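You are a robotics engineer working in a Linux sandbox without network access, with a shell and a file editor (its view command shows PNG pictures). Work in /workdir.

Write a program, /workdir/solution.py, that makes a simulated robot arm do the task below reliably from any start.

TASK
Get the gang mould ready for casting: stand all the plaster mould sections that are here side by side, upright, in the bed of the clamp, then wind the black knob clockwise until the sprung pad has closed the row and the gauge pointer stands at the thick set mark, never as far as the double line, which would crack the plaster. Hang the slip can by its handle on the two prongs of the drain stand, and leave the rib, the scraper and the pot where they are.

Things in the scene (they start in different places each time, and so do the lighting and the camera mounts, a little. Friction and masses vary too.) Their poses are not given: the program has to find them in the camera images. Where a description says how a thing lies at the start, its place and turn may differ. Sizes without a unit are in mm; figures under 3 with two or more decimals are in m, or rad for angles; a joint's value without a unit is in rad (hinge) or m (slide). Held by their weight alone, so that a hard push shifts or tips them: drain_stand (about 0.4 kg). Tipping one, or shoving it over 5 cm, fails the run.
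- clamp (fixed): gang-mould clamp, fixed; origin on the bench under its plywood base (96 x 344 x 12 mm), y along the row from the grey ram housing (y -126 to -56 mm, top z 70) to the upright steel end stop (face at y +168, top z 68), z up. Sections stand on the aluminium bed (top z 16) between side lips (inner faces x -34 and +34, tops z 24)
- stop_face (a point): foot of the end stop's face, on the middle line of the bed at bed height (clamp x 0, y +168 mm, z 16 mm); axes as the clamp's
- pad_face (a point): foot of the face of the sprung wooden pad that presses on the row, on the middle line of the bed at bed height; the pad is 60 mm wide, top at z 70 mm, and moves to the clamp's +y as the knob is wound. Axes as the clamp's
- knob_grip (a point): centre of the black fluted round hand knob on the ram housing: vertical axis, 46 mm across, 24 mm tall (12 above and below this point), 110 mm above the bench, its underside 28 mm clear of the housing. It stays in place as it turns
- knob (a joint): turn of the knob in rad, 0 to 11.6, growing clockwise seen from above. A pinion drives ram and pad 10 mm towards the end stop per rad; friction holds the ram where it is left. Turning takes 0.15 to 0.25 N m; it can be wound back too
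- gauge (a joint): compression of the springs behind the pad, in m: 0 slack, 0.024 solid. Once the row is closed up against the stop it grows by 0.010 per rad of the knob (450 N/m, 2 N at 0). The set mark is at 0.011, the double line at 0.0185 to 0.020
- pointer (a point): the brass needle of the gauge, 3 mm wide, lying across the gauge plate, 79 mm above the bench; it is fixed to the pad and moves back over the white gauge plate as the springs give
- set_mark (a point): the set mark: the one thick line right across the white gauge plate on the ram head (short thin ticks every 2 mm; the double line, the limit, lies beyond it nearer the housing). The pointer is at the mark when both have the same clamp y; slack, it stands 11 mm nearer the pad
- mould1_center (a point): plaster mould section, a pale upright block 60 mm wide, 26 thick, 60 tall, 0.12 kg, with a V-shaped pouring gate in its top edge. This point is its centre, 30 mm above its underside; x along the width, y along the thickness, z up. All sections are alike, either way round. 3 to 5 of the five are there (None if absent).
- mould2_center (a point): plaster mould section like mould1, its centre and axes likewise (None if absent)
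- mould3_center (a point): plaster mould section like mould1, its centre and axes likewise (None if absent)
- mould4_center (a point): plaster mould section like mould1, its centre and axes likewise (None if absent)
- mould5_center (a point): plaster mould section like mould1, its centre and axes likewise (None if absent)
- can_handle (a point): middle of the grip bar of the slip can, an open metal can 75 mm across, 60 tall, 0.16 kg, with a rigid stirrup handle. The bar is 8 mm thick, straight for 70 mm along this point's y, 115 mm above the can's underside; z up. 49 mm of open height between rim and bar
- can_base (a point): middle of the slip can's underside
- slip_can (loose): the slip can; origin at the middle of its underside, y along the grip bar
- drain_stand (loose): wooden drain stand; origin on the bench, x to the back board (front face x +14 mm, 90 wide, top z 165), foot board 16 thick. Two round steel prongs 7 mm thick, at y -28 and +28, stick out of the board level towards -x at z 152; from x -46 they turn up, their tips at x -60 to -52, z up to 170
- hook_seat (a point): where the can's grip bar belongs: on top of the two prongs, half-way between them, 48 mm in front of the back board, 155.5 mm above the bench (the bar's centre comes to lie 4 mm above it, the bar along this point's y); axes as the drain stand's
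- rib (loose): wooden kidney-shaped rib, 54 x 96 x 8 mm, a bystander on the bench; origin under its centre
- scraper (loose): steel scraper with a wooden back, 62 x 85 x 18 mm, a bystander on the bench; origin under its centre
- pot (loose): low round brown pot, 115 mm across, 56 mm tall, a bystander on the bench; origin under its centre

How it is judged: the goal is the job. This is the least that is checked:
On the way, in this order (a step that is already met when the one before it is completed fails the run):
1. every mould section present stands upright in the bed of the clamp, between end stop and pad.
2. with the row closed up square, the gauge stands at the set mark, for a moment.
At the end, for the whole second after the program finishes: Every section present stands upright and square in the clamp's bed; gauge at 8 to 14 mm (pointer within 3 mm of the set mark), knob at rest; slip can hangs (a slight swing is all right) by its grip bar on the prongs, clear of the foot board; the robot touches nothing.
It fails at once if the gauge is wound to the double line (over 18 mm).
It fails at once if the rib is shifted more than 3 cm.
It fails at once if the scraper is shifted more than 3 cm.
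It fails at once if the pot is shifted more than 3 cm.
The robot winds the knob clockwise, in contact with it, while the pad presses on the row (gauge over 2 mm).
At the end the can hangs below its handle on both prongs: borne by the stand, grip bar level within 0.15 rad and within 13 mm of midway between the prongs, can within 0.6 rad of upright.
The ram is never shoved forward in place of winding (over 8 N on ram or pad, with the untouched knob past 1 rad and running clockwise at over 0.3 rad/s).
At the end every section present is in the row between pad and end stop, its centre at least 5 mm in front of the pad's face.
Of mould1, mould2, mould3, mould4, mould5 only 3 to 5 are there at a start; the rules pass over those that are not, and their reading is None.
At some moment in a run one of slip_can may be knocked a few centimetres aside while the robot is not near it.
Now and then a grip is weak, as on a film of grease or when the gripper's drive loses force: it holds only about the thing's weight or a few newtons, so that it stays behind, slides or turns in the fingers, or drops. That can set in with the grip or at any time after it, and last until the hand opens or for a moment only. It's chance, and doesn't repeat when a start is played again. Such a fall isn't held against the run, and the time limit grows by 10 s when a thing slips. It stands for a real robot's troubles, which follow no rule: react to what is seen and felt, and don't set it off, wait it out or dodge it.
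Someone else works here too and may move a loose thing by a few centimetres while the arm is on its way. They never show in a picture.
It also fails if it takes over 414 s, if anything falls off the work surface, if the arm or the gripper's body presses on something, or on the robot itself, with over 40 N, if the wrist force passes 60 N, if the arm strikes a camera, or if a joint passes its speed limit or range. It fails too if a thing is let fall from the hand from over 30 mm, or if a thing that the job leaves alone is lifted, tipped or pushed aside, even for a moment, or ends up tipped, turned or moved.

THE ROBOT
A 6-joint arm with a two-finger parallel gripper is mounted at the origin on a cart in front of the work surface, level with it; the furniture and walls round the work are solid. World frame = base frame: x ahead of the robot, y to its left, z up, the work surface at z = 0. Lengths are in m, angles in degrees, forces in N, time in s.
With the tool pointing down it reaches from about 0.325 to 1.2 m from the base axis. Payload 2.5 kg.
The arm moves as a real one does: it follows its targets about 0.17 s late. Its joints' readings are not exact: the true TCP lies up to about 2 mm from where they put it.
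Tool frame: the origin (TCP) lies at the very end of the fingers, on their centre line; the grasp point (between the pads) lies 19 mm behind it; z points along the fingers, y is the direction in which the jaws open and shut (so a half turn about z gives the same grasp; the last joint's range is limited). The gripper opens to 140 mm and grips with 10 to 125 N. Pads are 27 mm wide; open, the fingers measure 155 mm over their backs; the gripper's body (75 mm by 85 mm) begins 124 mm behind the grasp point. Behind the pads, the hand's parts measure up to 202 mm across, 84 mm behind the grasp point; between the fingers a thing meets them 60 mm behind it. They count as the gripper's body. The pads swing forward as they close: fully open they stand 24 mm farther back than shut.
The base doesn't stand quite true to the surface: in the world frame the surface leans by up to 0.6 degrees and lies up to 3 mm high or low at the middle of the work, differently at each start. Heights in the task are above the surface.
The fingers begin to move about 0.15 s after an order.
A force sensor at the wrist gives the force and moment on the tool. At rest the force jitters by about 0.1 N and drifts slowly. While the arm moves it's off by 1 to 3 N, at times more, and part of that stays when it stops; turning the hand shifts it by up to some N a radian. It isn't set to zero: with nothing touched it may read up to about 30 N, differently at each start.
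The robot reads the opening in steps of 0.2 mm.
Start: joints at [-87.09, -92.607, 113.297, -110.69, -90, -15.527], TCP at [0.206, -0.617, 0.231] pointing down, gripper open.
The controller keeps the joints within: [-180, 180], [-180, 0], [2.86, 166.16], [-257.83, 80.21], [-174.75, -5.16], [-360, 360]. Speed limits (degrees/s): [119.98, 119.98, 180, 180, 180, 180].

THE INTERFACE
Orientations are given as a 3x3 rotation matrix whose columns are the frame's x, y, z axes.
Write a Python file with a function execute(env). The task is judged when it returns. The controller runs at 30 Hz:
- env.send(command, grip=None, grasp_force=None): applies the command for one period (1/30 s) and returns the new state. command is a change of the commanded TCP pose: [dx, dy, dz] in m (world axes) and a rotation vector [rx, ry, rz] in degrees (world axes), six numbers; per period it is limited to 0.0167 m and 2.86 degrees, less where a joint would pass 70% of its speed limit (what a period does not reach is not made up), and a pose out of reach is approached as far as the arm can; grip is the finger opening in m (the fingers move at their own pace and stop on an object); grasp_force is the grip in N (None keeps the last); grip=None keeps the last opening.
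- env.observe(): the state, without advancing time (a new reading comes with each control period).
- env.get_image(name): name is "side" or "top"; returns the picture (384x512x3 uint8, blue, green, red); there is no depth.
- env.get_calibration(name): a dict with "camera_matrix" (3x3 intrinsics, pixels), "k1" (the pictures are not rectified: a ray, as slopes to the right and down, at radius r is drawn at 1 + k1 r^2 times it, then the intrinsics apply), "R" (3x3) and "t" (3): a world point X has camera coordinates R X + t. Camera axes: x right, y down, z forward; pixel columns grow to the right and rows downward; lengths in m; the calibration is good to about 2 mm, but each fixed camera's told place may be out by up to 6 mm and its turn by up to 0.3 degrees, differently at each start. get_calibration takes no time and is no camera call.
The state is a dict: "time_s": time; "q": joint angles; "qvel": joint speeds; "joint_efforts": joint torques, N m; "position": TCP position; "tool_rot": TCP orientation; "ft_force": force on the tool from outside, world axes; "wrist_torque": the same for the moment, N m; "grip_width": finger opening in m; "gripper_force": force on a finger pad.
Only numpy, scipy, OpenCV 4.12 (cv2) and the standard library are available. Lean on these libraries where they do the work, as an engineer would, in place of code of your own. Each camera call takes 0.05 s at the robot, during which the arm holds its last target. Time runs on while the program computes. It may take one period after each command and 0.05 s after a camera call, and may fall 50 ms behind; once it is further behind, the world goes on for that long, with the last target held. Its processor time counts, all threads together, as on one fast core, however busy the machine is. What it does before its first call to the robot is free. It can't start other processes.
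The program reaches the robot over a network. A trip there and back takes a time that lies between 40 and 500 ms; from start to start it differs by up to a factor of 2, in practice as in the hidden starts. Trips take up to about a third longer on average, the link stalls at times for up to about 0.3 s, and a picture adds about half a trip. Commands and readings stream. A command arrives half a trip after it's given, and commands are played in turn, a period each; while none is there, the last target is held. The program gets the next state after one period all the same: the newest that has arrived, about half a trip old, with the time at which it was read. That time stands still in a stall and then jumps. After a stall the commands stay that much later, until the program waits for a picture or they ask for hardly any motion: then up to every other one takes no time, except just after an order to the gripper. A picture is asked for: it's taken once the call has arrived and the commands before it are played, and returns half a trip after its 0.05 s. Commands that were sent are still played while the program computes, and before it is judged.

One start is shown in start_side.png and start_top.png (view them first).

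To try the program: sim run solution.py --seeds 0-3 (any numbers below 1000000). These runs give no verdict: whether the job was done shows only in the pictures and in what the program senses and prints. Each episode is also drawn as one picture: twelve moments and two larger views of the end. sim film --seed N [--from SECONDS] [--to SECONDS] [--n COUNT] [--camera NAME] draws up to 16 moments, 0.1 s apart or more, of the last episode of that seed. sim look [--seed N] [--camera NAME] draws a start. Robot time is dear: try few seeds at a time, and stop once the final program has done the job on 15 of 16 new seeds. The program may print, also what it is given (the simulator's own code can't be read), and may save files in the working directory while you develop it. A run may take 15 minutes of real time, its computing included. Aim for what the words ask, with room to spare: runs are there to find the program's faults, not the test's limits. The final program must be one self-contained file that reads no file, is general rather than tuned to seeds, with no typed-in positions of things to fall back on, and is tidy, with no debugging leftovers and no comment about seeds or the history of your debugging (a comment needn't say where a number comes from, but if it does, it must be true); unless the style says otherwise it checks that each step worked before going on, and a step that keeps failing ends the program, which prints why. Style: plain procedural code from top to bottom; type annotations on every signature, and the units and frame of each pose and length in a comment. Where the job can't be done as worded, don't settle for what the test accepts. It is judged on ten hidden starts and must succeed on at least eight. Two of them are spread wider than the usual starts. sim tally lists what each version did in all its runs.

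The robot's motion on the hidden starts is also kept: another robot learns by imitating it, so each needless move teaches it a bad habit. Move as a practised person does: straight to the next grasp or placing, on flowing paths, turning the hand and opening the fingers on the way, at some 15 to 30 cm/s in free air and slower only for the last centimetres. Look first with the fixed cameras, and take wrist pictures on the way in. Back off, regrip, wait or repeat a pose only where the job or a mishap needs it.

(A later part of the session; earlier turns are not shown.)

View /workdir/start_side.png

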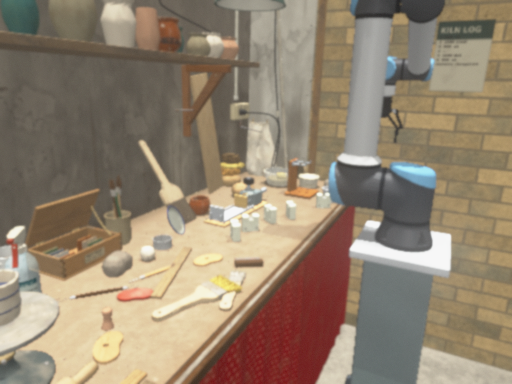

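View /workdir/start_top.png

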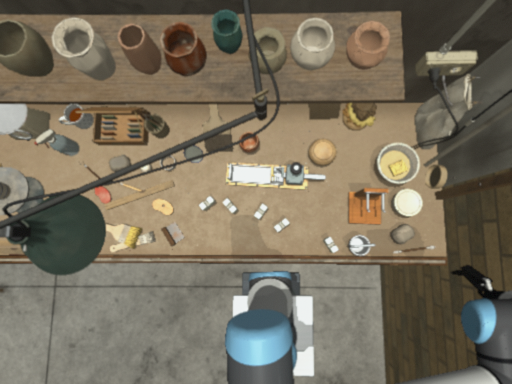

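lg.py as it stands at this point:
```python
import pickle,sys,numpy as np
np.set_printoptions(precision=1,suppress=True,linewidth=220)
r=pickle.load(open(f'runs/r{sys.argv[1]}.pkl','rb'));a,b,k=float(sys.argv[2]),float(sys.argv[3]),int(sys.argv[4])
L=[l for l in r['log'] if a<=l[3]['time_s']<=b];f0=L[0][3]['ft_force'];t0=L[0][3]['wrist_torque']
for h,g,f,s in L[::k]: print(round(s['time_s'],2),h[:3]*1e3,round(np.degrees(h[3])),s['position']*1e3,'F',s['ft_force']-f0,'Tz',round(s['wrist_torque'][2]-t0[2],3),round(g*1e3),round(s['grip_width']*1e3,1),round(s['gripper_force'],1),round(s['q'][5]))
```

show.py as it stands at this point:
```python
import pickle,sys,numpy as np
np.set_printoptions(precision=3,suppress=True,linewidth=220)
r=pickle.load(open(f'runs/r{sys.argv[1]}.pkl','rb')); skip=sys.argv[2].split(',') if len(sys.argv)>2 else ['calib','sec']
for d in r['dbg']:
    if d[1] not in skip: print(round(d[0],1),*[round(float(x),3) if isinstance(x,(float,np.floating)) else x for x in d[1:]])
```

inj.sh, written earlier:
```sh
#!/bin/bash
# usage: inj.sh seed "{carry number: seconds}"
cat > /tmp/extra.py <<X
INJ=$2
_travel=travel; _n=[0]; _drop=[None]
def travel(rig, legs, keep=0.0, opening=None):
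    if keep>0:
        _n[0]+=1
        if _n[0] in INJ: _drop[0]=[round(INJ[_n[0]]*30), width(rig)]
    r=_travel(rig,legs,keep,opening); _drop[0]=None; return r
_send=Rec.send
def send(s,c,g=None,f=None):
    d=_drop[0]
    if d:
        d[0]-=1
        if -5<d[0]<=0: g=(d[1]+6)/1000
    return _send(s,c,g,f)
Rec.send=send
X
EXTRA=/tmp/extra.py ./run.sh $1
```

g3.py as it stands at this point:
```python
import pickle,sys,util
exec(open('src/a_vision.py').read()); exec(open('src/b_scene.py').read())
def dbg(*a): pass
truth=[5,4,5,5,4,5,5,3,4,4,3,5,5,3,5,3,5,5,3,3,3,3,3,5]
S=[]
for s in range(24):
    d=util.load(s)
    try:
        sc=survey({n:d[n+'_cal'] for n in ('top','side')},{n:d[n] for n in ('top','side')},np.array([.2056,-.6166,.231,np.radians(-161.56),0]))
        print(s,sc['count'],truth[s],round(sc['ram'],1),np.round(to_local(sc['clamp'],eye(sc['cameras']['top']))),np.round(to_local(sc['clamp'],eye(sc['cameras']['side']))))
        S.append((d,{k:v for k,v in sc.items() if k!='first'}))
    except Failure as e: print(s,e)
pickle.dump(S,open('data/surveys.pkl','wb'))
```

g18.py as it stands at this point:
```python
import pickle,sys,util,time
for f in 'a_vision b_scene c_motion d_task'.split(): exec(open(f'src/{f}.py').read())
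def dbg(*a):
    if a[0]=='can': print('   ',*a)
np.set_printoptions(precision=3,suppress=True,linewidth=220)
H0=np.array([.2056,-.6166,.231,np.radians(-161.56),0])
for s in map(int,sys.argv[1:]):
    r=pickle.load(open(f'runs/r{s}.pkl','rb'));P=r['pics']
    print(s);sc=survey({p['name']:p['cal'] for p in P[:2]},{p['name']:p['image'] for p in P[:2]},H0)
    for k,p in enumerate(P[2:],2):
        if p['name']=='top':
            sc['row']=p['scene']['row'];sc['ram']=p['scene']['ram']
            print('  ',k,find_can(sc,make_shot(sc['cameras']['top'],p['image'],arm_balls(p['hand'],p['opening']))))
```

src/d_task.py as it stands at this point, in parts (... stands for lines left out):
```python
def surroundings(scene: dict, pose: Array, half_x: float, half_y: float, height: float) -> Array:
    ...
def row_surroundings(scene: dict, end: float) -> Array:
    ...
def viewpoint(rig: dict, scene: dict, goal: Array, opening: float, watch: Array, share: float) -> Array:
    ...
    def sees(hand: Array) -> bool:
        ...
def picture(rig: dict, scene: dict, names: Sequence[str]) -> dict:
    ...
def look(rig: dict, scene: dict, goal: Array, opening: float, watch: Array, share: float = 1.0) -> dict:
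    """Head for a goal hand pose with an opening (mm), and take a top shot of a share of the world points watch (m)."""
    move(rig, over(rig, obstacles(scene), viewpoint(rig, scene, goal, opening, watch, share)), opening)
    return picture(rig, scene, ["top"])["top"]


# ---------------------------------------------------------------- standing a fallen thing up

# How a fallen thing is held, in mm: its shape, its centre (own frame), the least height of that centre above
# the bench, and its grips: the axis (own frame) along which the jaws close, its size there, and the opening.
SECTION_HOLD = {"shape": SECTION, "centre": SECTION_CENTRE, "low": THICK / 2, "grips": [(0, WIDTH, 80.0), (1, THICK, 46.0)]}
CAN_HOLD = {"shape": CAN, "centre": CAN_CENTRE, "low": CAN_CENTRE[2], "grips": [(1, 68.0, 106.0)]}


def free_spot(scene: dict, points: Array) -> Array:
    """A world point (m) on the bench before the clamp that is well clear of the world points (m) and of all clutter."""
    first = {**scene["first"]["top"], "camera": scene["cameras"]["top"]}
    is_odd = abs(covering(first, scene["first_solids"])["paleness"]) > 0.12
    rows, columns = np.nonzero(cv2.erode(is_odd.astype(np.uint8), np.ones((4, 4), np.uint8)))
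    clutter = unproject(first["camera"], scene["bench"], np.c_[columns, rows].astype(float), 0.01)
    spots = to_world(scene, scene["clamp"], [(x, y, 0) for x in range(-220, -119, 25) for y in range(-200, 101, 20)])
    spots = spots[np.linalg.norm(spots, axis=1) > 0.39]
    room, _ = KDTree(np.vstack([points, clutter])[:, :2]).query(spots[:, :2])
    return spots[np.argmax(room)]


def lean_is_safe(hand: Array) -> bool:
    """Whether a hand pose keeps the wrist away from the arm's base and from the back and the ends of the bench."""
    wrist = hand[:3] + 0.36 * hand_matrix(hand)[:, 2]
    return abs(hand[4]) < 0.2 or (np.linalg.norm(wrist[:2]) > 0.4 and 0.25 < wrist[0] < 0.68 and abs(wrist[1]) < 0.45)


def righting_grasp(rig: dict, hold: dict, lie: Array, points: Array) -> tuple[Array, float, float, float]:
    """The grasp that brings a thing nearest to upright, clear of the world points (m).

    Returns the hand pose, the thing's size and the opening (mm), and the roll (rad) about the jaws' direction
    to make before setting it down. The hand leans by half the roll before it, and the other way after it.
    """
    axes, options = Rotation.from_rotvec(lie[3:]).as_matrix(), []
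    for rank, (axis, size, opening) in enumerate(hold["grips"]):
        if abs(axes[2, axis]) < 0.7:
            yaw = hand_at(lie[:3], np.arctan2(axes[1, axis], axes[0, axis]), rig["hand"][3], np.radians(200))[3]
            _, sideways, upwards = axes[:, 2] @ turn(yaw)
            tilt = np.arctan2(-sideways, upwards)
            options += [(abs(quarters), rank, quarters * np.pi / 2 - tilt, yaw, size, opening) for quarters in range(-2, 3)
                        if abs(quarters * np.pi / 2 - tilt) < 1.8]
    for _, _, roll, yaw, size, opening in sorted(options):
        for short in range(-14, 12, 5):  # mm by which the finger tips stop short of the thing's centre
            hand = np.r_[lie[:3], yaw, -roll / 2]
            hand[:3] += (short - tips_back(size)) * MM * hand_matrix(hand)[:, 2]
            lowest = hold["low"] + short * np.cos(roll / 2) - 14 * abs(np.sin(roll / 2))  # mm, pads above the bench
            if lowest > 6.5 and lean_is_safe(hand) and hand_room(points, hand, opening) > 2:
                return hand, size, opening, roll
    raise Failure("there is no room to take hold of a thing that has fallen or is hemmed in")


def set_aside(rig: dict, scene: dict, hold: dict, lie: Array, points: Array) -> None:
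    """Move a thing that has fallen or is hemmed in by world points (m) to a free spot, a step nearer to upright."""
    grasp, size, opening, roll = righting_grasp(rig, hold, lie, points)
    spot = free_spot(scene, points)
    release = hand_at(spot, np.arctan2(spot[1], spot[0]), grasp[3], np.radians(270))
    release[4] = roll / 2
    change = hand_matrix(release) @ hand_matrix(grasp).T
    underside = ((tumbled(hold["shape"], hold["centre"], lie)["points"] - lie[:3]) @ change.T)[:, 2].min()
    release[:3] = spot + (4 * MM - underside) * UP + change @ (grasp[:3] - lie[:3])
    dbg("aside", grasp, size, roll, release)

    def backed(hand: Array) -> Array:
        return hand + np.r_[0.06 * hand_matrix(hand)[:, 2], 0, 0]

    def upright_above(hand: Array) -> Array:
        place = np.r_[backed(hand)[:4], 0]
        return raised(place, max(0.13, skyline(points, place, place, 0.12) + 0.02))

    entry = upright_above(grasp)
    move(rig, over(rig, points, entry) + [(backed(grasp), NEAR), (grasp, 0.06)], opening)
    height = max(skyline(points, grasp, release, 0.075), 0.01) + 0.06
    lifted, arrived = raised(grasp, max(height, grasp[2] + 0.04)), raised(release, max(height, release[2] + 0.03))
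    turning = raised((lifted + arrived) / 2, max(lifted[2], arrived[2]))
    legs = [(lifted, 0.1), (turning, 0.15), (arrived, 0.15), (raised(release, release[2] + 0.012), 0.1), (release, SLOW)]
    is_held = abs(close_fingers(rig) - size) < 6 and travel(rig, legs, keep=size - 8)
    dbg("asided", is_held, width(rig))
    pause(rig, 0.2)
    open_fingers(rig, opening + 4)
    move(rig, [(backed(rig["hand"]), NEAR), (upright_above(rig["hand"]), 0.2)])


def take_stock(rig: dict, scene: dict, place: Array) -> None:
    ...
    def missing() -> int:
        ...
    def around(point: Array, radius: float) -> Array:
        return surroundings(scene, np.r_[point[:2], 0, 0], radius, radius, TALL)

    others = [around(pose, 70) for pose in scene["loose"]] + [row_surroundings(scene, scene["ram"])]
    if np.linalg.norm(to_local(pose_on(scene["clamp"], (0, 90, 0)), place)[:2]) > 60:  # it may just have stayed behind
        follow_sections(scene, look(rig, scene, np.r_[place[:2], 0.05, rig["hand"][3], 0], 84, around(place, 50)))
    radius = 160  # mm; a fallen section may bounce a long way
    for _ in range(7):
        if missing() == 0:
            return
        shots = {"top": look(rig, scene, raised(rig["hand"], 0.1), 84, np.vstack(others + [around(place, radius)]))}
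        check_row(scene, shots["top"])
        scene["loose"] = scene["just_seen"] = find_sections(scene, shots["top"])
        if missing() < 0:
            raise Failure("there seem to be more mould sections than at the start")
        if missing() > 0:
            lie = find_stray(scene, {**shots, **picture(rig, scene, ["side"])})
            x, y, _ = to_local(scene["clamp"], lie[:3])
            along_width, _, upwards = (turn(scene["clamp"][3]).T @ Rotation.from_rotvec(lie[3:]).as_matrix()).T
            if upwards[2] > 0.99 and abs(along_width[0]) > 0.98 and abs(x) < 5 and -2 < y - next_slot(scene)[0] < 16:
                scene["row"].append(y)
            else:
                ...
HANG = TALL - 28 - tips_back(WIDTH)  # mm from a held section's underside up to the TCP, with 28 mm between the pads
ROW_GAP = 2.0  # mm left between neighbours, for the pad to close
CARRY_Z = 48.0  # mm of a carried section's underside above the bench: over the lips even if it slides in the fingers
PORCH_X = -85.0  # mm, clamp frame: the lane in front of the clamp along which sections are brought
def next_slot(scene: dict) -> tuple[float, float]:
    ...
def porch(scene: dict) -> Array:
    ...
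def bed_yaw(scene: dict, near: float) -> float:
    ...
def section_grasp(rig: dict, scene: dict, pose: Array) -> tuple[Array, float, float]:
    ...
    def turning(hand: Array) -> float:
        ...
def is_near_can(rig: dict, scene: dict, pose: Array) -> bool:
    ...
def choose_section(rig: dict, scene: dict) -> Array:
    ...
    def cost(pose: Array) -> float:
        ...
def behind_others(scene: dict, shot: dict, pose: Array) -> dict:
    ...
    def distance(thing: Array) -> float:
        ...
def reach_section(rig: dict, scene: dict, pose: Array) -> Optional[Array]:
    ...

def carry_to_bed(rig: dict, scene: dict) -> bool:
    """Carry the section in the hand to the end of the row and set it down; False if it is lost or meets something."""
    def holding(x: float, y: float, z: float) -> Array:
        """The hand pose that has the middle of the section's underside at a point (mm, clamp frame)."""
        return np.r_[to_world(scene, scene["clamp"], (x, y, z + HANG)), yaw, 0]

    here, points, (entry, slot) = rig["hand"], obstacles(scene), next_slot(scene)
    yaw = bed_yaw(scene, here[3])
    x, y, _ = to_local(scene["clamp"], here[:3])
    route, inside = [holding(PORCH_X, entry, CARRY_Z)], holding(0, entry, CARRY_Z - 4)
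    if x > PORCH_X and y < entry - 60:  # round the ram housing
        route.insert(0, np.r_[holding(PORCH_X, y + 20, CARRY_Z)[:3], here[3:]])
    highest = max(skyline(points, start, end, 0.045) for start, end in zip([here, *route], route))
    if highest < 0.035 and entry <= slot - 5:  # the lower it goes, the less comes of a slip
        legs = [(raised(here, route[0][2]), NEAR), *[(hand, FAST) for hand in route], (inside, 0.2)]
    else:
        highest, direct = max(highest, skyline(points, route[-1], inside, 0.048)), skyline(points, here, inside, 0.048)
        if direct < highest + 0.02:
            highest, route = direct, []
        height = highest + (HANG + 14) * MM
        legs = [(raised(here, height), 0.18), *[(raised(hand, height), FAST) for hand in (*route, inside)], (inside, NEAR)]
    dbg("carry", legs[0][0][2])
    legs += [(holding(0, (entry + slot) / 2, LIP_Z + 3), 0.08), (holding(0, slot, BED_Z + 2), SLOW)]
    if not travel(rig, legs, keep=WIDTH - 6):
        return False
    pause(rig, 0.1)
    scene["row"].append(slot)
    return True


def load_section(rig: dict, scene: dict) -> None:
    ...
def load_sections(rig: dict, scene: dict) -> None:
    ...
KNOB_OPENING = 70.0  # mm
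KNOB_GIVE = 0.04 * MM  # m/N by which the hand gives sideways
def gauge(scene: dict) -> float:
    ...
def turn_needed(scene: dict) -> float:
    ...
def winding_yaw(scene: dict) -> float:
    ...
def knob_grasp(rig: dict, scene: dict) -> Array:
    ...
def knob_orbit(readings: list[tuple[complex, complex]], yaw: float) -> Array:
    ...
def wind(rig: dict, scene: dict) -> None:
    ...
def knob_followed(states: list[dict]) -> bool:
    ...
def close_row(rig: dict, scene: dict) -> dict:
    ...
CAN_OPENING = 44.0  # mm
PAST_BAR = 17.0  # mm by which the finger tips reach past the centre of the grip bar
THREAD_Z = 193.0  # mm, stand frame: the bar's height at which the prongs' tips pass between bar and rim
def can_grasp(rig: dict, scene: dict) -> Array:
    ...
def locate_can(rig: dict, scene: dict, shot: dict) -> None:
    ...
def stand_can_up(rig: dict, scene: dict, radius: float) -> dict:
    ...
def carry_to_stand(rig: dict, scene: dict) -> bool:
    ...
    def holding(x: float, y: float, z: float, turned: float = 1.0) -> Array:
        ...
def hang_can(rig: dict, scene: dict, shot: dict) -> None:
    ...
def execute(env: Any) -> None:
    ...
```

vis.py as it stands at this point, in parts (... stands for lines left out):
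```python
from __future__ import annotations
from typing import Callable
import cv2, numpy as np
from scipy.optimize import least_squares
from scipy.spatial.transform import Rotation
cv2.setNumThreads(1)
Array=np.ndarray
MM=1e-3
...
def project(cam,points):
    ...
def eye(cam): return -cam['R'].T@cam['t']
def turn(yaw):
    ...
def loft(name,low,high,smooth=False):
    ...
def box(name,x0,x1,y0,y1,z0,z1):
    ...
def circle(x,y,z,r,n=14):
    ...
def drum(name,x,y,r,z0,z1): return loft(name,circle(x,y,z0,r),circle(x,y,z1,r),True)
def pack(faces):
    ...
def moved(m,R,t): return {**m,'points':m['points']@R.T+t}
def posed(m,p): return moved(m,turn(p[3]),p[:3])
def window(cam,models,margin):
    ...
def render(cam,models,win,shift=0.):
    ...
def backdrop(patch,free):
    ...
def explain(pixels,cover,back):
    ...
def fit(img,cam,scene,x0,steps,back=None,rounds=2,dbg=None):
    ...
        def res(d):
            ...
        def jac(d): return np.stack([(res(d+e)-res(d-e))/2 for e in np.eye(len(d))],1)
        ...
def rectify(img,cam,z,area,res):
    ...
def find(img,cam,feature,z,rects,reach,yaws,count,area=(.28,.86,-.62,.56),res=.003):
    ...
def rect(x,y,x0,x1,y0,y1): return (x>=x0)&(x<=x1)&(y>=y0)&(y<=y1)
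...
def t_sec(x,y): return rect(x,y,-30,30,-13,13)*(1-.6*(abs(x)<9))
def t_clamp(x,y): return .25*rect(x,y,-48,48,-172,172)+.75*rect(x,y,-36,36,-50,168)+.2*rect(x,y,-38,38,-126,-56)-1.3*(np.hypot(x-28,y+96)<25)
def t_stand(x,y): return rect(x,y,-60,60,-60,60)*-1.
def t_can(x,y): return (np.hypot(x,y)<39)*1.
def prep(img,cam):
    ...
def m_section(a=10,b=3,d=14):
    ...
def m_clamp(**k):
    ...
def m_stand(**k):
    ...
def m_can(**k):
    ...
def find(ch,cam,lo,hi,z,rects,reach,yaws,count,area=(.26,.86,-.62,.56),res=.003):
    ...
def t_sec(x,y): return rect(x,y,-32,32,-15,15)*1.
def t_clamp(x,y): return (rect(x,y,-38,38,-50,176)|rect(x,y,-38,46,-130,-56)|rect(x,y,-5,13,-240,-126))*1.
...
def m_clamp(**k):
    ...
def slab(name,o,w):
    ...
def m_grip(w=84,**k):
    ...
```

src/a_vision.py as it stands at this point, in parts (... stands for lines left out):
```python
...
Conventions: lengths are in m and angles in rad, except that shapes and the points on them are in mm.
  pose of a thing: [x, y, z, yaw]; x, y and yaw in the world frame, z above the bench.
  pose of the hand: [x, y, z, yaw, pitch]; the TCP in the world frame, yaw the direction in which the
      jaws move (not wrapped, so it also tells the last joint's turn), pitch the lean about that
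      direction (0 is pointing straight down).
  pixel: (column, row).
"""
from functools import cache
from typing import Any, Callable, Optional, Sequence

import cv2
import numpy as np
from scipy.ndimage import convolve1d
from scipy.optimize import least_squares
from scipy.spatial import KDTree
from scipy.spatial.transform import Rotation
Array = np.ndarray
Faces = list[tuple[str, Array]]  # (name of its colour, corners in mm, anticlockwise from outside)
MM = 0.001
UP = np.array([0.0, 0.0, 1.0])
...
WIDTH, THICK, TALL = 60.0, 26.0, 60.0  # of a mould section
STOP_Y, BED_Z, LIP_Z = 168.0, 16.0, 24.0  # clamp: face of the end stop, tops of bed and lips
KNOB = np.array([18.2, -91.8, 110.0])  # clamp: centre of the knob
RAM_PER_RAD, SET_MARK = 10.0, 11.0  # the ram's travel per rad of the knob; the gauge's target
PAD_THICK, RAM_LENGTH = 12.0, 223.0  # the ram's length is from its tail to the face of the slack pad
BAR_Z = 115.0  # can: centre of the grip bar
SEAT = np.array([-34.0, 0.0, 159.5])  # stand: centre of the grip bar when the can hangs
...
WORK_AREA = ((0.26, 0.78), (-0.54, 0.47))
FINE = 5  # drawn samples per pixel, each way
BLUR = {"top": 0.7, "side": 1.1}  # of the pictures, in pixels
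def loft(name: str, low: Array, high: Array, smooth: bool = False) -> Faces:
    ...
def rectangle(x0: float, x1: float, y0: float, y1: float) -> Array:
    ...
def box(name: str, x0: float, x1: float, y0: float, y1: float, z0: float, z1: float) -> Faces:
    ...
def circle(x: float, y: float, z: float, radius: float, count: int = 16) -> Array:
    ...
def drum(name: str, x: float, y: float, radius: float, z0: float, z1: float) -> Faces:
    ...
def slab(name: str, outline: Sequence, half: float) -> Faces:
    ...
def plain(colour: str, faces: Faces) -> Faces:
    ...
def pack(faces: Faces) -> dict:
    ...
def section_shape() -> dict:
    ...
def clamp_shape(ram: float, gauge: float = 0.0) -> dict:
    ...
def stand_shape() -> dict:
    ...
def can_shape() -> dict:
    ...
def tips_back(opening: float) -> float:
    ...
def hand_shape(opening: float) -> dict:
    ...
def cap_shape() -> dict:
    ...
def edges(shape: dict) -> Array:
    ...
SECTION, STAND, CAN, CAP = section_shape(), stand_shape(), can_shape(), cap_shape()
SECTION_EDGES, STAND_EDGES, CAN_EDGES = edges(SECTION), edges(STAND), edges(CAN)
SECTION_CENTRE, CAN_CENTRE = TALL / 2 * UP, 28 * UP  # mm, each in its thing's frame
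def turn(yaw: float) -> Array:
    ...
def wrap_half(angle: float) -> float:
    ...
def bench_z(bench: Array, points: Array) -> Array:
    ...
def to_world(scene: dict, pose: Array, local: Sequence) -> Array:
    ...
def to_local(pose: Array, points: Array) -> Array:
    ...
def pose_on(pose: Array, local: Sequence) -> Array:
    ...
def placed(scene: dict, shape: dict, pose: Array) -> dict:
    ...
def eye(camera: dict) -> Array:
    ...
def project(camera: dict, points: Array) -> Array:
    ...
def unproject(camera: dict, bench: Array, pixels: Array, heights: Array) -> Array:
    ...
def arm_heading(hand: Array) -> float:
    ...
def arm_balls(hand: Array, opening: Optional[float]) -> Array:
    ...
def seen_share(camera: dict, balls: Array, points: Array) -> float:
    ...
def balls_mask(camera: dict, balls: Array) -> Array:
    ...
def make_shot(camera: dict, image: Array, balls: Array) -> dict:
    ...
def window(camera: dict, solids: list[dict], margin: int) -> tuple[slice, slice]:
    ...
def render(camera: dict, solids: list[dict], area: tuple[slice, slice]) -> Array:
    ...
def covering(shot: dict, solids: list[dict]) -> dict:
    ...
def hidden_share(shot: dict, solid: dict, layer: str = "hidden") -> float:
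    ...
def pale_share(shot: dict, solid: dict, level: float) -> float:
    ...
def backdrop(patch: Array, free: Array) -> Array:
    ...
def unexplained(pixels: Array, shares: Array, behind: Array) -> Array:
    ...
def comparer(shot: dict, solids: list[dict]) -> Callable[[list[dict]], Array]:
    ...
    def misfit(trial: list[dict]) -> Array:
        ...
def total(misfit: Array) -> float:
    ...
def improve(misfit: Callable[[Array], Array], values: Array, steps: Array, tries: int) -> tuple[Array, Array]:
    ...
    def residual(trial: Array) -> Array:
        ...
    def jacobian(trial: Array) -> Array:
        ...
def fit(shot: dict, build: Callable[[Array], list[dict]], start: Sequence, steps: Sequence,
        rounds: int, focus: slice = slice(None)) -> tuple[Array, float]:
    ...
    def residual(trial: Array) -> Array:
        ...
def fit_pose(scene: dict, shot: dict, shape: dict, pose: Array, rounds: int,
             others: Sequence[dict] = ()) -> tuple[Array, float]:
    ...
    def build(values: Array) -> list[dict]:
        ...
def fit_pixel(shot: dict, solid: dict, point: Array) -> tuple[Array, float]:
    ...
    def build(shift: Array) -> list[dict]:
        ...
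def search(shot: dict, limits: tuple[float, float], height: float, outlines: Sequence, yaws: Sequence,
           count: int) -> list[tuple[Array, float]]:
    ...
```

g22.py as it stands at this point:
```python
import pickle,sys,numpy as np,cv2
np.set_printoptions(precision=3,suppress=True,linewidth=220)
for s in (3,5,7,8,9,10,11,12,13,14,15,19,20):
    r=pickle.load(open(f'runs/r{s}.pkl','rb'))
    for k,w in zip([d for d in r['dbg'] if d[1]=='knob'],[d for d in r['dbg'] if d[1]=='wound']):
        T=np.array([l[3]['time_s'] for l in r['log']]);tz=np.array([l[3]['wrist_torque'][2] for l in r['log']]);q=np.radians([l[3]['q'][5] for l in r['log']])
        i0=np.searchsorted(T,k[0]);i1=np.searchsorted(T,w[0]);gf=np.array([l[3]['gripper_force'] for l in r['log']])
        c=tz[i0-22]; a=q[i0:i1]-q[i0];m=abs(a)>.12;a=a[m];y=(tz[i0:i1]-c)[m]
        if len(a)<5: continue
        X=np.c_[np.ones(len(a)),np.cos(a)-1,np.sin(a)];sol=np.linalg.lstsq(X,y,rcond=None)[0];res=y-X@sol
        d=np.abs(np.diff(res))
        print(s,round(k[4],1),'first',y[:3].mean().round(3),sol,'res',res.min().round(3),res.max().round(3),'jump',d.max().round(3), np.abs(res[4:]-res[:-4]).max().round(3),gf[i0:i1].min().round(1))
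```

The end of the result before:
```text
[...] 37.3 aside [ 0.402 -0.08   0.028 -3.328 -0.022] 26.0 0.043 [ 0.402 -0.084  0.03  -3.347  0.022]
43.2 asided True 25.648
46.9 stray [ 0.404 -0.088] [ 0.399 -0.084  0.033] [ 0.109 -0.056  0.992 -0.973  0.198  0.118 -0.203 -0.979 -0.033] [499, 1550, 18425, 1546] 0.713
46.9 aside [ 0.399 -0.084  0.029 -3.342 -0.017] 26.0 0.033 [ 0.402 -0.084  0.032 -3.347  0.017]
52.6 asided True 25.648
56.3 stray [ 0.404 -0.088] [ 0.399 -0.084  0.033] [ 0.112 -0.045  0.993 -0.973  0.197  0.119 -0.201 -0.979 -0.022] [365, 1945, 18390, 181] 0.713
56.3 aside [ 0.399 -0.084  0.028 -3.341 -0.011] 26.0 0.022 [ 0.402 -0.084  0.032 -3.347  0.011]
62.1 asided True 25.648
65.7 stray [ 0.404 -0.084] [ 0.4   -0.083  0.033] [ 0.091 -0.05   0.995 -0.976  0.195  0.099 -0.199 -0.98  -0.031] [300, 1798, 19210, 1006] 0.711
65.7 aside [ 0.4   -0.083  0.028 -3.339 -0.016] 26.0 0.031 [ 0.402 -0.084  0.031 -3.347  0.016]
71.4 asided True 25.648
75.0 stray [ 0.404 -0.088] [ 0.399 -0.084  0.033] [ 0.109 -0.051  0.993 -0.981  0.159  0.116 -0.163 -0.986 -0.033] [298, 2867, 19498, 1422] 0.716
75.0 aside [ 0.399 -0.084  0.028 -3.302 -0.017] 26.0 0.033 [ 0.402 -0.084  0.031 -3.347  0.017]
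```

```bash
cd /workdir && python3 lg.py 16 79.0 81 3 | cut -c1-140; python3 - <<'E'
import pickle,sys
exec(open('src/a_vision.py').read())
r=pickle.load(open('runs/r16.pkl','rb'));sc=r['scene'];ims=[];row=[]
st=[d for d in r['dbg'] if d[1]=='stray']
for d in st[:6]:
    ps=[p for p in r['pics'] if p['t']<d[0]+1.0][-2:];col=[]
    for p in ps:
        u,v=project(sc['cameras'][p['name']],d[3]).astype(int)
        col.append(cv2.resize(p['image'][v-20:v+20,u-20:u+20],None,fx=7,fy=7,interpolation=cv2.INTER_CUBIC))
    ims.append(np.vstack(col))
cv2.imwrite('m.png',np.hstack(ims))
E
python3 show.py 16 calib,tie,hand,cap | grep -E "sec|stray" | sed -n '5,30p'
```

View /workdir/m.png

```text
79.0 [399.3 -84.1  28.4] -189 [399.2 -84.1  29.3] F [0. 0. 0.] Tz 0.0 0 46.0 0.0 61
79.11 [399.3 -84.1  28.4] -189 [399.3 -84.1  28.7] F [-0.3 -0.1  0.1] Tz -0.001 0 40.1 0.0 61
79.21 [399.3 -84.1  28.4] -189 [399.4 -84.2  28.7] F [-0.6  0.1  2.9] Tz 0.006 0 25.6 12.3 61
79.31 [399.3 -84.1  28.5] -189 [399.5 -84.2  28.7] F [-1.8  0.7  5.6] Tz 0.019 0 25.6 12.6 61
79.4 [399.3 -84.1  30. ] -189 [399.4 -84.2  28.6] F [-0.3 -0.5  1.2] Tz 0.01 0 25.6 12.2 61
79.48 [399.3 -84.1  35.8] -189 [399.4 -84.1  28.5] F [-0.  -0.5  0.5] Tz -0.007 0 25.9 5.2 61
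79.58 [399.3 -84.1  45.1] -189 [399.4 -84.1  28.5] F [ 0.1 -0.6  0.4] Tz -0.0 0 25.9 4.9 61
79.7 [399.3 -84.1  55.1] -189 [399.4 -84.2  28.6] F [ 0.1 -0.6  0.1] Tz 0.006 0 25.9 4.9 61
79.79 [399.9 -84.1  63.6] -190 [399.2 -84.1  28.8] F [-0.1 -0.5 -0.5] Tz 0.01 0 25.9 4.8 61
79.86 [401.3 -84.   65.4] -191 [399.2 -84.   30. ] F [-0.3 -0.2 -0.8] Tz -0.001 0 25.9 4.7 61
80.01 [402.3 -84.   58.8] -192 [399.2 -84.   38.2] F [-0.7  0.5 -1.3] Tz -0.002 0 25.9 3.8 61
80.11 [402.4 -84.   49.6] -192 [399.3 -84.1  46.8] F [-1.1  0.1 -0.5] Tz 0.014 0 25.9 4.4 61
80.14 [402.4 -84.   42.4] -192 [399.4 -84.2  50. ] F [-0.8  0.1 -1.4] Tz 0.005 0 25.6 4.8 61
80.22 [402.4 -84.   37.7] -192 [399.7 -84.2  57.3] F [-0.4 -0.8  0.1] Tz 0.013 0 25.6 4.8 62
80.4 [402.4 -84.   34. ] -192 [401.6 -84.2  62.1] F [0.  0.3 0.5] Tz -0.001 0 24.7 12.1 64
0 sec [0.51  0.361 0.    0.068] 0.881 0.978 0.339
0 sec [0.435 0.406 0.    1.856] 0.691 0.789 -0.02
12.4 sec [0.454 0.143 0.    1.192] 0.945 0.976 0.238
12.4 sec [0.483 0.257 0.    0.65 ] 0.93 0.971 0.303
12.4 sec [ 0.538  0.161  0.    -0.06 ] 0.927 0.984 0.003
12.4 sec [0.5   0.033 0.    1.729] 0.918 0.974 0.261
12.4 sec [0.535 0.361 0.    0.061] 0.873 0.982 0.327
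13.2 stray [0.54 0.16] [0.538 0.16  0.031] [-0.011 -0.014 -1.    -0.06  -0.998  0.014 -0.998  0.06   0.01 ] [1319, 319, 23914, 62] 0.643
25.3 sec [0.454 0.143 0.    1.217] 0.948 0.977 0.236
25.3 sec [0.483 0.257 0.    0.656] 0.932 0.972 0.301
25.3 sec [ 0.402 -0.084  0.     1.362] 0.924 0.979 -0.005
25.3 sec [0.501 0.033 0.    1.725] 0.917 0.972 0.256
25.3 sec [0.535 0.361 0.    0.067] 0.877 0.981 0.321
26.3 stray [ 0.404 -0.084] [ 0.399 -0.081  0.033] [ 0.122 -0.064  0.99   0.971 -0.201 -0.132  0.208  0.977  0.038] [1815, 202, 20240, 1965] 0.714
36.4 sec [0.454 0.143 0.    1.22 ] 0.949 0.977 0.233
36.4 sec [0.483 0.257 0.    0.66 ] 0.932 0.973 0.3
36.4 sec [ 0.403 -0.081  0.     1.366] 0.925 0.982 0.001
36.4 sec [0.5   0.033 0.    1.736] 0.917 0.972 0.256
36.4 sec [0.535 0.361 0.    0.067] 0.879 0.981 0.322
37.3 stray [ 0.404 -0.084] [ 0.402 -0.08   0.032] [-0.004 -0.043  0.999 -0.983  0.185  0.005 -0.185 -0.982 -0.043] [168, 316, 19135, 6] 0.704
46.0 sec [0.454 0.143 0.    1.224] 0.948 0.976 0.235
46.0 sec [0.483 0.257 0.    0.665] 0.933 0.973 0.298
46.0 sec [ 0.403 -0.086  0.     1.364] 0.931 0.983 0.003
46.0 sec [0.5   0.033 0.    1.729] 0.918 0.972 0.258
46.0 sec [0.535 0.361 0.    0.067] 0.877 0.98 0.321
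46.9 stray [ 0.404 -0.088] [ 0.399 -0.084  0.033] [ 0.109 -0.056  0.992 -0.973  0.198  0.118 -0.203 -0.979 -0.033] [499, 1550, 18425, 1546] 0.713
```

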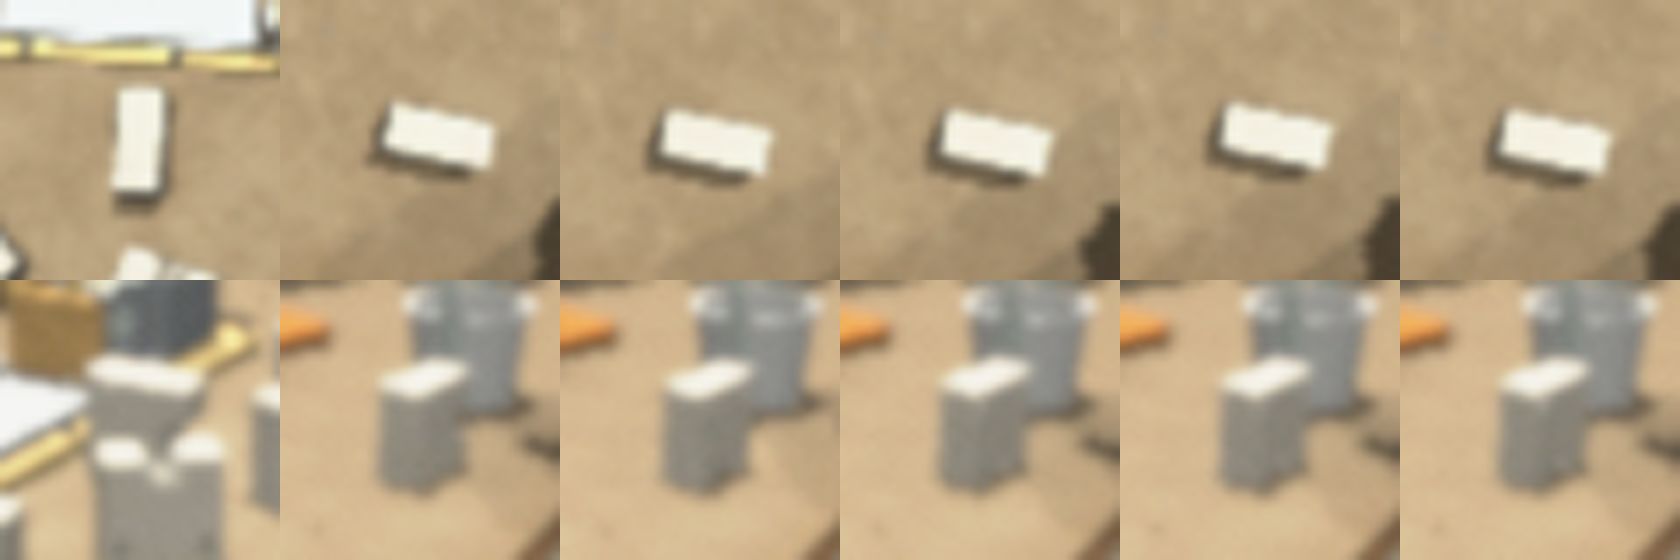

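```bash
cd /workdir && export OMP_NUM_THREADS=1 OPENBLAS_NUM_THREADS=1; python3 - <<'E'
def sub(p,a,b):
    s=open(p).read(); assert s.count(a)==1,(p,a,s.count(a)); open(p,'w').write(s.replace(a,b))
def between(p,a,b,new):
    s=open(p).read(); i=s.index(a); j=s.index(b,i); open(p,'w').write(s[:i]+new+s[j:])
A,B,C,D=[f'src/{f}.py' for f in 'a_vision b_scene c_motion d_task'.split()]
between(D,'# How a fallen thing is held','def free_spot','''# How a fallen thing is handled, in mm and in its own frame: its shape, its centre, the least height of that centre
# above the bench, the directions of which one is to end up on top, and its grips (jaws' axis, size, opening).
STAND_SECTION = {"shape": SECTION, "centre": SECTION_CENTRE, "low": THICK / 2, "tops": [UP],
                 "grips": [(0, WIDTH, 80.0), (1, THICK, 46.0)]}
LAY_SECTION = {**STAND_SECTION, "tops": [(0, 1, 0), (0, -1, 0)], "grips": [(0, WIDTH, 80.0), (2, TALL, 80.0)]}
STAND_CAN = {"shape": CAN, "centre": CAN_CENTRE, "low": CAN_CENTRE[2], "tops": [UP], "grips": [(1, 68.0, 106.0)]}


''')
s=open(D).read().replace('SECTION_HOLD','STAND_SECTION').replace('CAN_HOLD','STAND_CAN').replace('hold: dict','plan: dict').replace('hold["','plan["').replace('(rig, hold, lie','(rig, plan, lie');open(D,'w').write(s)
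sub(D,'''    for rank, (axis, size, opening) in enumerate(plan["grips"]):
''','''    for (rank, (axis, size, opening)), top in product(enumerate(plan["grips"]), plan["tops"]):
''')
sub(D,'axes[:, 2] @ turn(yaw)','axes @ top @ turn(yaw)')
sub(D,'brings a thing nearest to upright, clear','brings a thing nearest to the lie that a plan asks for, clear')
sub(D,'to a free spot, a step nearer to upright."""','to a free spot, turning it as a plan asks."""')
sub(A,'from typing','from itertools import product\nfrom typing')
sub(D,'''    release[4] = roll / 2
''','''    release[4] = roll / 2
    if abs(roll) < 0.5 and np.linalg.norm(spot[:2] - lie[:2]) < 0.04:  # no room to lean on this side of it: turn it round
        release[3] += np.pi * np.sign(last_joint(release))
''')
sub(D,'''            along_width, _, upwards = (turn''','''            along_width, across, upwards = (turn''')
sub(D,'''                set_aside(rig, scene, STAND_SECTION, lie, obstacles(scene))
''','''                is_gate_hidden = abs(across[2]) < 0.3 and upwards[2] < 0.7  # on edge or upside down
                set_aside(rig, scene, LAY_SECTION if is_gate_hidden else STAND_SECTION, lie, obstacles(scene))
''')
between(C,'def over(','def hover','''def bridge(stations: Array, needed: Callable[[Array, Array], float]) -> Array:
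    """Hand poses raised to the world z (m) that is needed between the neighbours of each, with no dips between."""
    heights = [max(station[2], needed(before, station), needed(station, after))
               for before, station, after in zip([stations[0], *stations], stations, [*stations[1:], stations[-1]])]
    heights = np.minimum(np.maximum.accumulate(heights), np.maximum.accumulate(heights[::-1])[::-1])
    return np.c_[stations[:, :2], heights, stations[:, 3:]]


def over(rig: dict, points: Array, goal: Array) -> Legs:
    """Legs that take the empty hand up, over the world points (m), and to a hand pose above the things there."""
    here = rig["hand"]
    stations = np.linspace(raised(here, max(here[2], cruise_z(points, here, here))), goal, 7)
    return [(station, FAST) for station in (*bridge(stations, partial(cruise_z, points))[:-1], goal)]


''')
sub(A,'import cache','import cache, partial')
between(D,'    here, points, (entry, slot)','    dbg("carry"','''    def needed(start: Array, end: Array) -> float:
        return skyline(points, start, end, 0.046) + (HANG + 14) * MM

    here, points, (entry, slot) = rig["hand"], obstacles(scene), next_slot(scene)
    yaw, (x, y, _) = bed_yaw(scene, here[3]), to_local(scene["clamp"], here[:3])
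    beside, inside = holding(PORCH_X, entry, CARRY_Z), holding(0, entry, CARRY_Z - 8)
    lane = [raised(here, beside[2])]
    if x > PORCH_X and y < entry - 60:  # out and round the ram housing
        lane.append(np.r_[holding(PORCH_X, y + 20, CARRY_Z)[:3], here[3:]])
    if entry <= slot - 5 and needed(beside, beside) < beside[2]:  # in from the side: the lower, the less comes of a slip
        first, *stations = bridge(np.vstack([*lane[:-1], np.linspace(lane[-1], beside, 9)]), needed)
        legs = [(first, 0.15), *[(station, FAST) for station in stations], (beside, FAST), (inside, 0.2)]
    else:
        first, *stations = bridge(np.vstack([*lane[:-1], np.linspace(lane[-1], raised(inside, beside[2]), 9)]), needed)
        legs = [(first, 0.15), *[(station, FAST) for station in stations], (inside, NEAR)]
''')
E
sed -n '/^def carry_to_bed/,/^def load_section/p' src/d_task.py
```

```text
def carry_to_bed(rig: dict, scene: dict) -> bool:
    """Carry the section in the hand to the end of the row and set it down; False if it is lost or meets something."""
    def holding(x: float, y: float, z: float) -> Array:
        """The hand pose that has the middle of the section's underside at a point (mm, clamp frame)."""
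        return np.r_[to_world(scene, scene["clamp"], (x, y, z + HANG)), yaw, 0]

    def needed(start: Array, end: Array) -> float:
        return skyline(points, start, end, 0.046) + (HANG + 14) * MM

    here, points, (entry, slot) = rig["hand"], obstacles(scene), next_slot(scene)
    yaw, (x, y, _) = bed_yaw(scene, here[3]), to_local(scene["clamp"], here[:3])
    beside, inside = holding(PORCH_X, entry, CARRY_Z), holding(0, entry, CARRY_Z - 8)
    lane = [raised(here, beside[2])]
    if x > PORCH_X and y < entry - 60:  # out and round the ram housing
        lane.append(np.r_[holding(PORCH_X, y + 20, CARRY_Z)[:3], here[3:]])
    if entry <= slot - 5 and needed(beside, beside) < beside[2]:  # in from the side: the lower, the less comes of a slip
        first, *stations = bridge(np.vstack([*lane[:-1], np.linspace(lane[-1], beside, 9)]), needed)
        legs = [(first, 0.15), *[(station, FAST) for station in stations], (beside, FAST), (inside, 0.2)]
    else:
        first, *stations = bridge(np.vstack([*lane[:-1], np.linspace(lane[-1], raised(inside, beside[2]), 9)]), needed)
        legs = [(first, 0.15), *[(station, FAST) for station in stations], (inside, NEAR)]
    dbg("carry", legs[0][0][2])
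    legs += [(holding(0, (entry + slot) / 2, LIP_Z + 3), 0.08), (holding(0, slot, BED_Z + 2), SLOW)]
    if not travel(rig, legs, keep=WIDTH - 6):
        return False
    pause(rig, 0.1)
    scene["row"].append(slot)
    return True


def load_section(rig: dict, scene: dict) -> None:
```

```bash
cd /workdir && export OMP_NUM_THREADS=1 OPENBLAS_NUM_THREADS=1; F="calib,sec,tie,hand,cap,check,stand,can,canmove,knob,wound,clamp,canat,canpale,ram"; ./inj.sh 16 "{1:1.6}"; python3 show.py 16 $F;  ./inj.sh 17 "{2:1.1, 5:1.2}"; python3 show.py 17 $F
```

```text
seed 16: ran (114.27 s, 6.82 s of it while the program computed)
  peaks (forces smoothed over 0.04 s; joint_speed as a share of its limit): {'wrist_N': 18.06, 'joint_speed': 0.58}; upsets: ['mould1 was moved 20 mm at 9.1 s']
  printed:
    A section slipped from the fingers.
    Done: 5 sections are clamped and the can hangs on the stand.
seed 16 drawn, picture: /workdir/pics/film_70_16.png
4.3 grasp [ 0.416 -0.081  0.03  -3.05   0.   ] 84.0 56.333
7.2 carry 0.077
9.8 brake 9.85 [ 1.414 -0.389 -0.221] 53.815
13.1 stray [0.548 0.248] [0.55  0.248 0.014] [-0.999  0.051 -0.019 -0.018  0.013  1.     0.052  0.999 -0.012] [10667, 17418, 129, 20524] 0.561
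13.1 aside [ 0.55   0.243  0.02  -3.193 -0.779] 60.0 1.559 [ 0.404 -0.078  0.04  -3.345  0.779]
23.2 asided True 59.311
27.2 stray [ 0.408 -0.084] [ 0.403 -0.082  0.031] [ 0.978 -0.208  0.004  0.208  0.976 -0.056  0.008  0.056  0.998] [0, 84, 18272, 1015] 0.767
27.2 aside [ 0.403 -0.082  0.024 -3.352  0.028] 60.0 -0.056 [ 0.403 -0.084  0.027 -0.204 -0.028]
35.0 asided True 59.769
38.7 stray [ 0.404 -0.088] [ 0.4   -0.083  0.033] [ 0.975 -0.205 -0.085 -0.209 -0.977 -0.033 -0.077  0.05  -0.996] [1439, 67, 20072, 1562] 0.705
38.7 aside [ 0.4   -0.081  0.035 -0.208 -0.769] 60.0 1.538 [ 0.402 -0.085  0.019 -0.204  0.769]
46.0 asided True 59.311
49.9 stray [ 0.404 -0.08 ] [ 0.403 -0.082  0.014] [-0.979  0.202  0.006  0.011  0.024  1.     0.202  0.979 -0.025] [13250, 11347, 0, 11648] 0.574
49.9 aside [ 0.403 -0.08   0.016 -0.204 -0.798] 60.0 1.596 [ 0.402 -0.085  0.036 -0.204  0.798]
57.5 asided True 59.311
63.0 grasp [ 0.402 -0.083  0.029 -0.197  0.   ] 84.0 63.789
65.8 carry 0.077
70.5 grasp [0.482 0.258 0.028 0.66  0.   ] 84.0 31.914
72.6 carry 0.077
76.6 grasp [0.535 0.362 0.028 0.066 0.   ] 84.0 73.338
78.6 carry 0.077
82.8 grasp [ 0.5    0.033  0.029 -1.41   0.   ] 84.0 33.959
85.5 carry 0.077
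90.3 grasp [0.454 0.144 0.029 1.212 0.   ] 84.0 84.016
92.5 carry 0.077
96.8 row [0.364 0.996] 3.542 0.914 0.327
96.8 row [0.637 2.041] 3.2 0.933 0.327
96.8 row [0.549 0.734] 0.979 0.912 0.325
96.8 row [1.084 0.474] -1.091 0.926 0.349
96.8 row [0.773 0.468] -0.323 0.958 0.326
106.1 pad -0.325 12.981 11.254
106.1 followed [0.158 0.07  0.058] -0.015 95
seed 17: ran (122.98 s, 4.97 s of it while the program computed)
  peaks (forces smoothed over 0.04 s; joint_speed as a share of its limit): {'wrist_N': 11.67, 'joint_speed': 0.57}; upsets: ['slip_can knocked at 17.3 s']
  printed:
    A section slipped from the fingers.
    A section slipped from the fingers.
    A section slipped from the fingers.
    Done: 5 sections are clamped and the can hangs on the stand.
seed 17 drawn, picture: /workdir/pics/film_71_17.png
5.2 grasp [ 0.454 -0.125  0.028 -1.512  0.   ] 84.0 31.871
9.0 carry 0.103
10.1 brake 10.117 [-1.068  0.133 -0.685] 50.38
14.6 grasp [ 0.537  0.05   0.028 -2.092  0.   ] 84.0 23.705
17.3 carry 0.077
23.4 stray [0.532 0.164] [0.528 0.169 0.015] [-0.951 -0.3    0.077  0.074  0.021  0.997 -0.301  0.954  0.002] [14243, 14866, 0, 11314] 0.747
23.4 aside [ 0.528  0.169  0.008 -2.836 -0.001] 60.0 0.002 [ 0.426  0.062  0.012 -2.997  0.001]
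32.5 asided True 59.54
37.4 stray [0.428 0.064] [0.425 0.063 0.013] [-0.99  -0.142  0.026  0.027  0.001  1.    -0.142  0.99   0.003] [7508, 15838, 0, 15562] 0.654
37.4 aside [ 0.425  0.065  0.015 -2.999  0.784] 60.0 -1.568 [ 0.426  0.06   0.035 -2.997 -0.784]
46.0 asided True 59.311
52.6 grasp [ 0.518 -0.084  0.028 -1.769  0.   ] 84.0 22.409
55.2 carry 0.077
62.7 grasp [ 0.364  0.26   0.029 -4.72   0.   ] 84.0 58.9
66.8 carry 0.077
71.1 grasp [ 0.564  0.09   0.028 -3.064  0.   ] 84.0 11.774
73.8 carry 0.077
77.6 grasp [ 0.474  0.224  0.029 -3.358  0.   ] 84.0 77.842
80.3 carry 0.077
84.7 grasp [ 0.425  0.062  0.028 -2.99   0.   ] 84.0 84.006
87.6 carry 0.076
92.1 grasp [ 0.455 -0.138  0.028 -4.636  0.   ] 84.0 80.099
94.8 carry 0.076
99.6 row [ 0.499 -1.649] 0.581 0.933 0.397
99.6 row [0.499 0.841] 1.541 0.934 0.364
99.6 row [0. 0.] 0.0 0.944 0.388
99.6 row [0.245 0.22 ] 1.47 0.956 0.394
99.6 row [0. 0.] 0.0 0.945 0.388
110.2 pad 0.557 12.215 10.901
110.2 followed [ 0.181 -0.154 -0.37 ] -0.028 107
```

```bash
cd /workdir && cat > st.py <<'E'
import pickle,sys
exec(open('src/a_vision.py').read());exec(open('src/b_scene.py').read())
ims=[]
for s in sys.argv[1:]:
  r=pickle.load(open(f'runs/r{s}.pkl','rb'));sc=r['scene']
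  for d in [d for d in r['dbg'] if d[1]=='stray']:
    ps=[p for p in r['pics'] if p['t']<d[0]+1.0][-2:];col=[]
    for p in ps:
        cam=sc['cameras'][p['name']];u,v=project(cam,d[3]).astype(int)
        o=cv2.resize(p['image'][v-20:v+20,u-20:u+20],None,fx=7,fy=7,interpolation=cv2.INTER_CUBIC)
        R=d[4].reshape(3,3).T;g=(project(cam,d[3]+R[:,2]*.03)-[u-20,v-20]+.5)*7;cv2.circle(o,tuple(g.astype(int).tolist()),3,(0,0,255),-1);col.append(o)
    ims.append(np.vstack(col))
cv2.imwrite('m.png',np.hstack(ims))
E
python3 st.py 16 17
```

View /workdir/m.png

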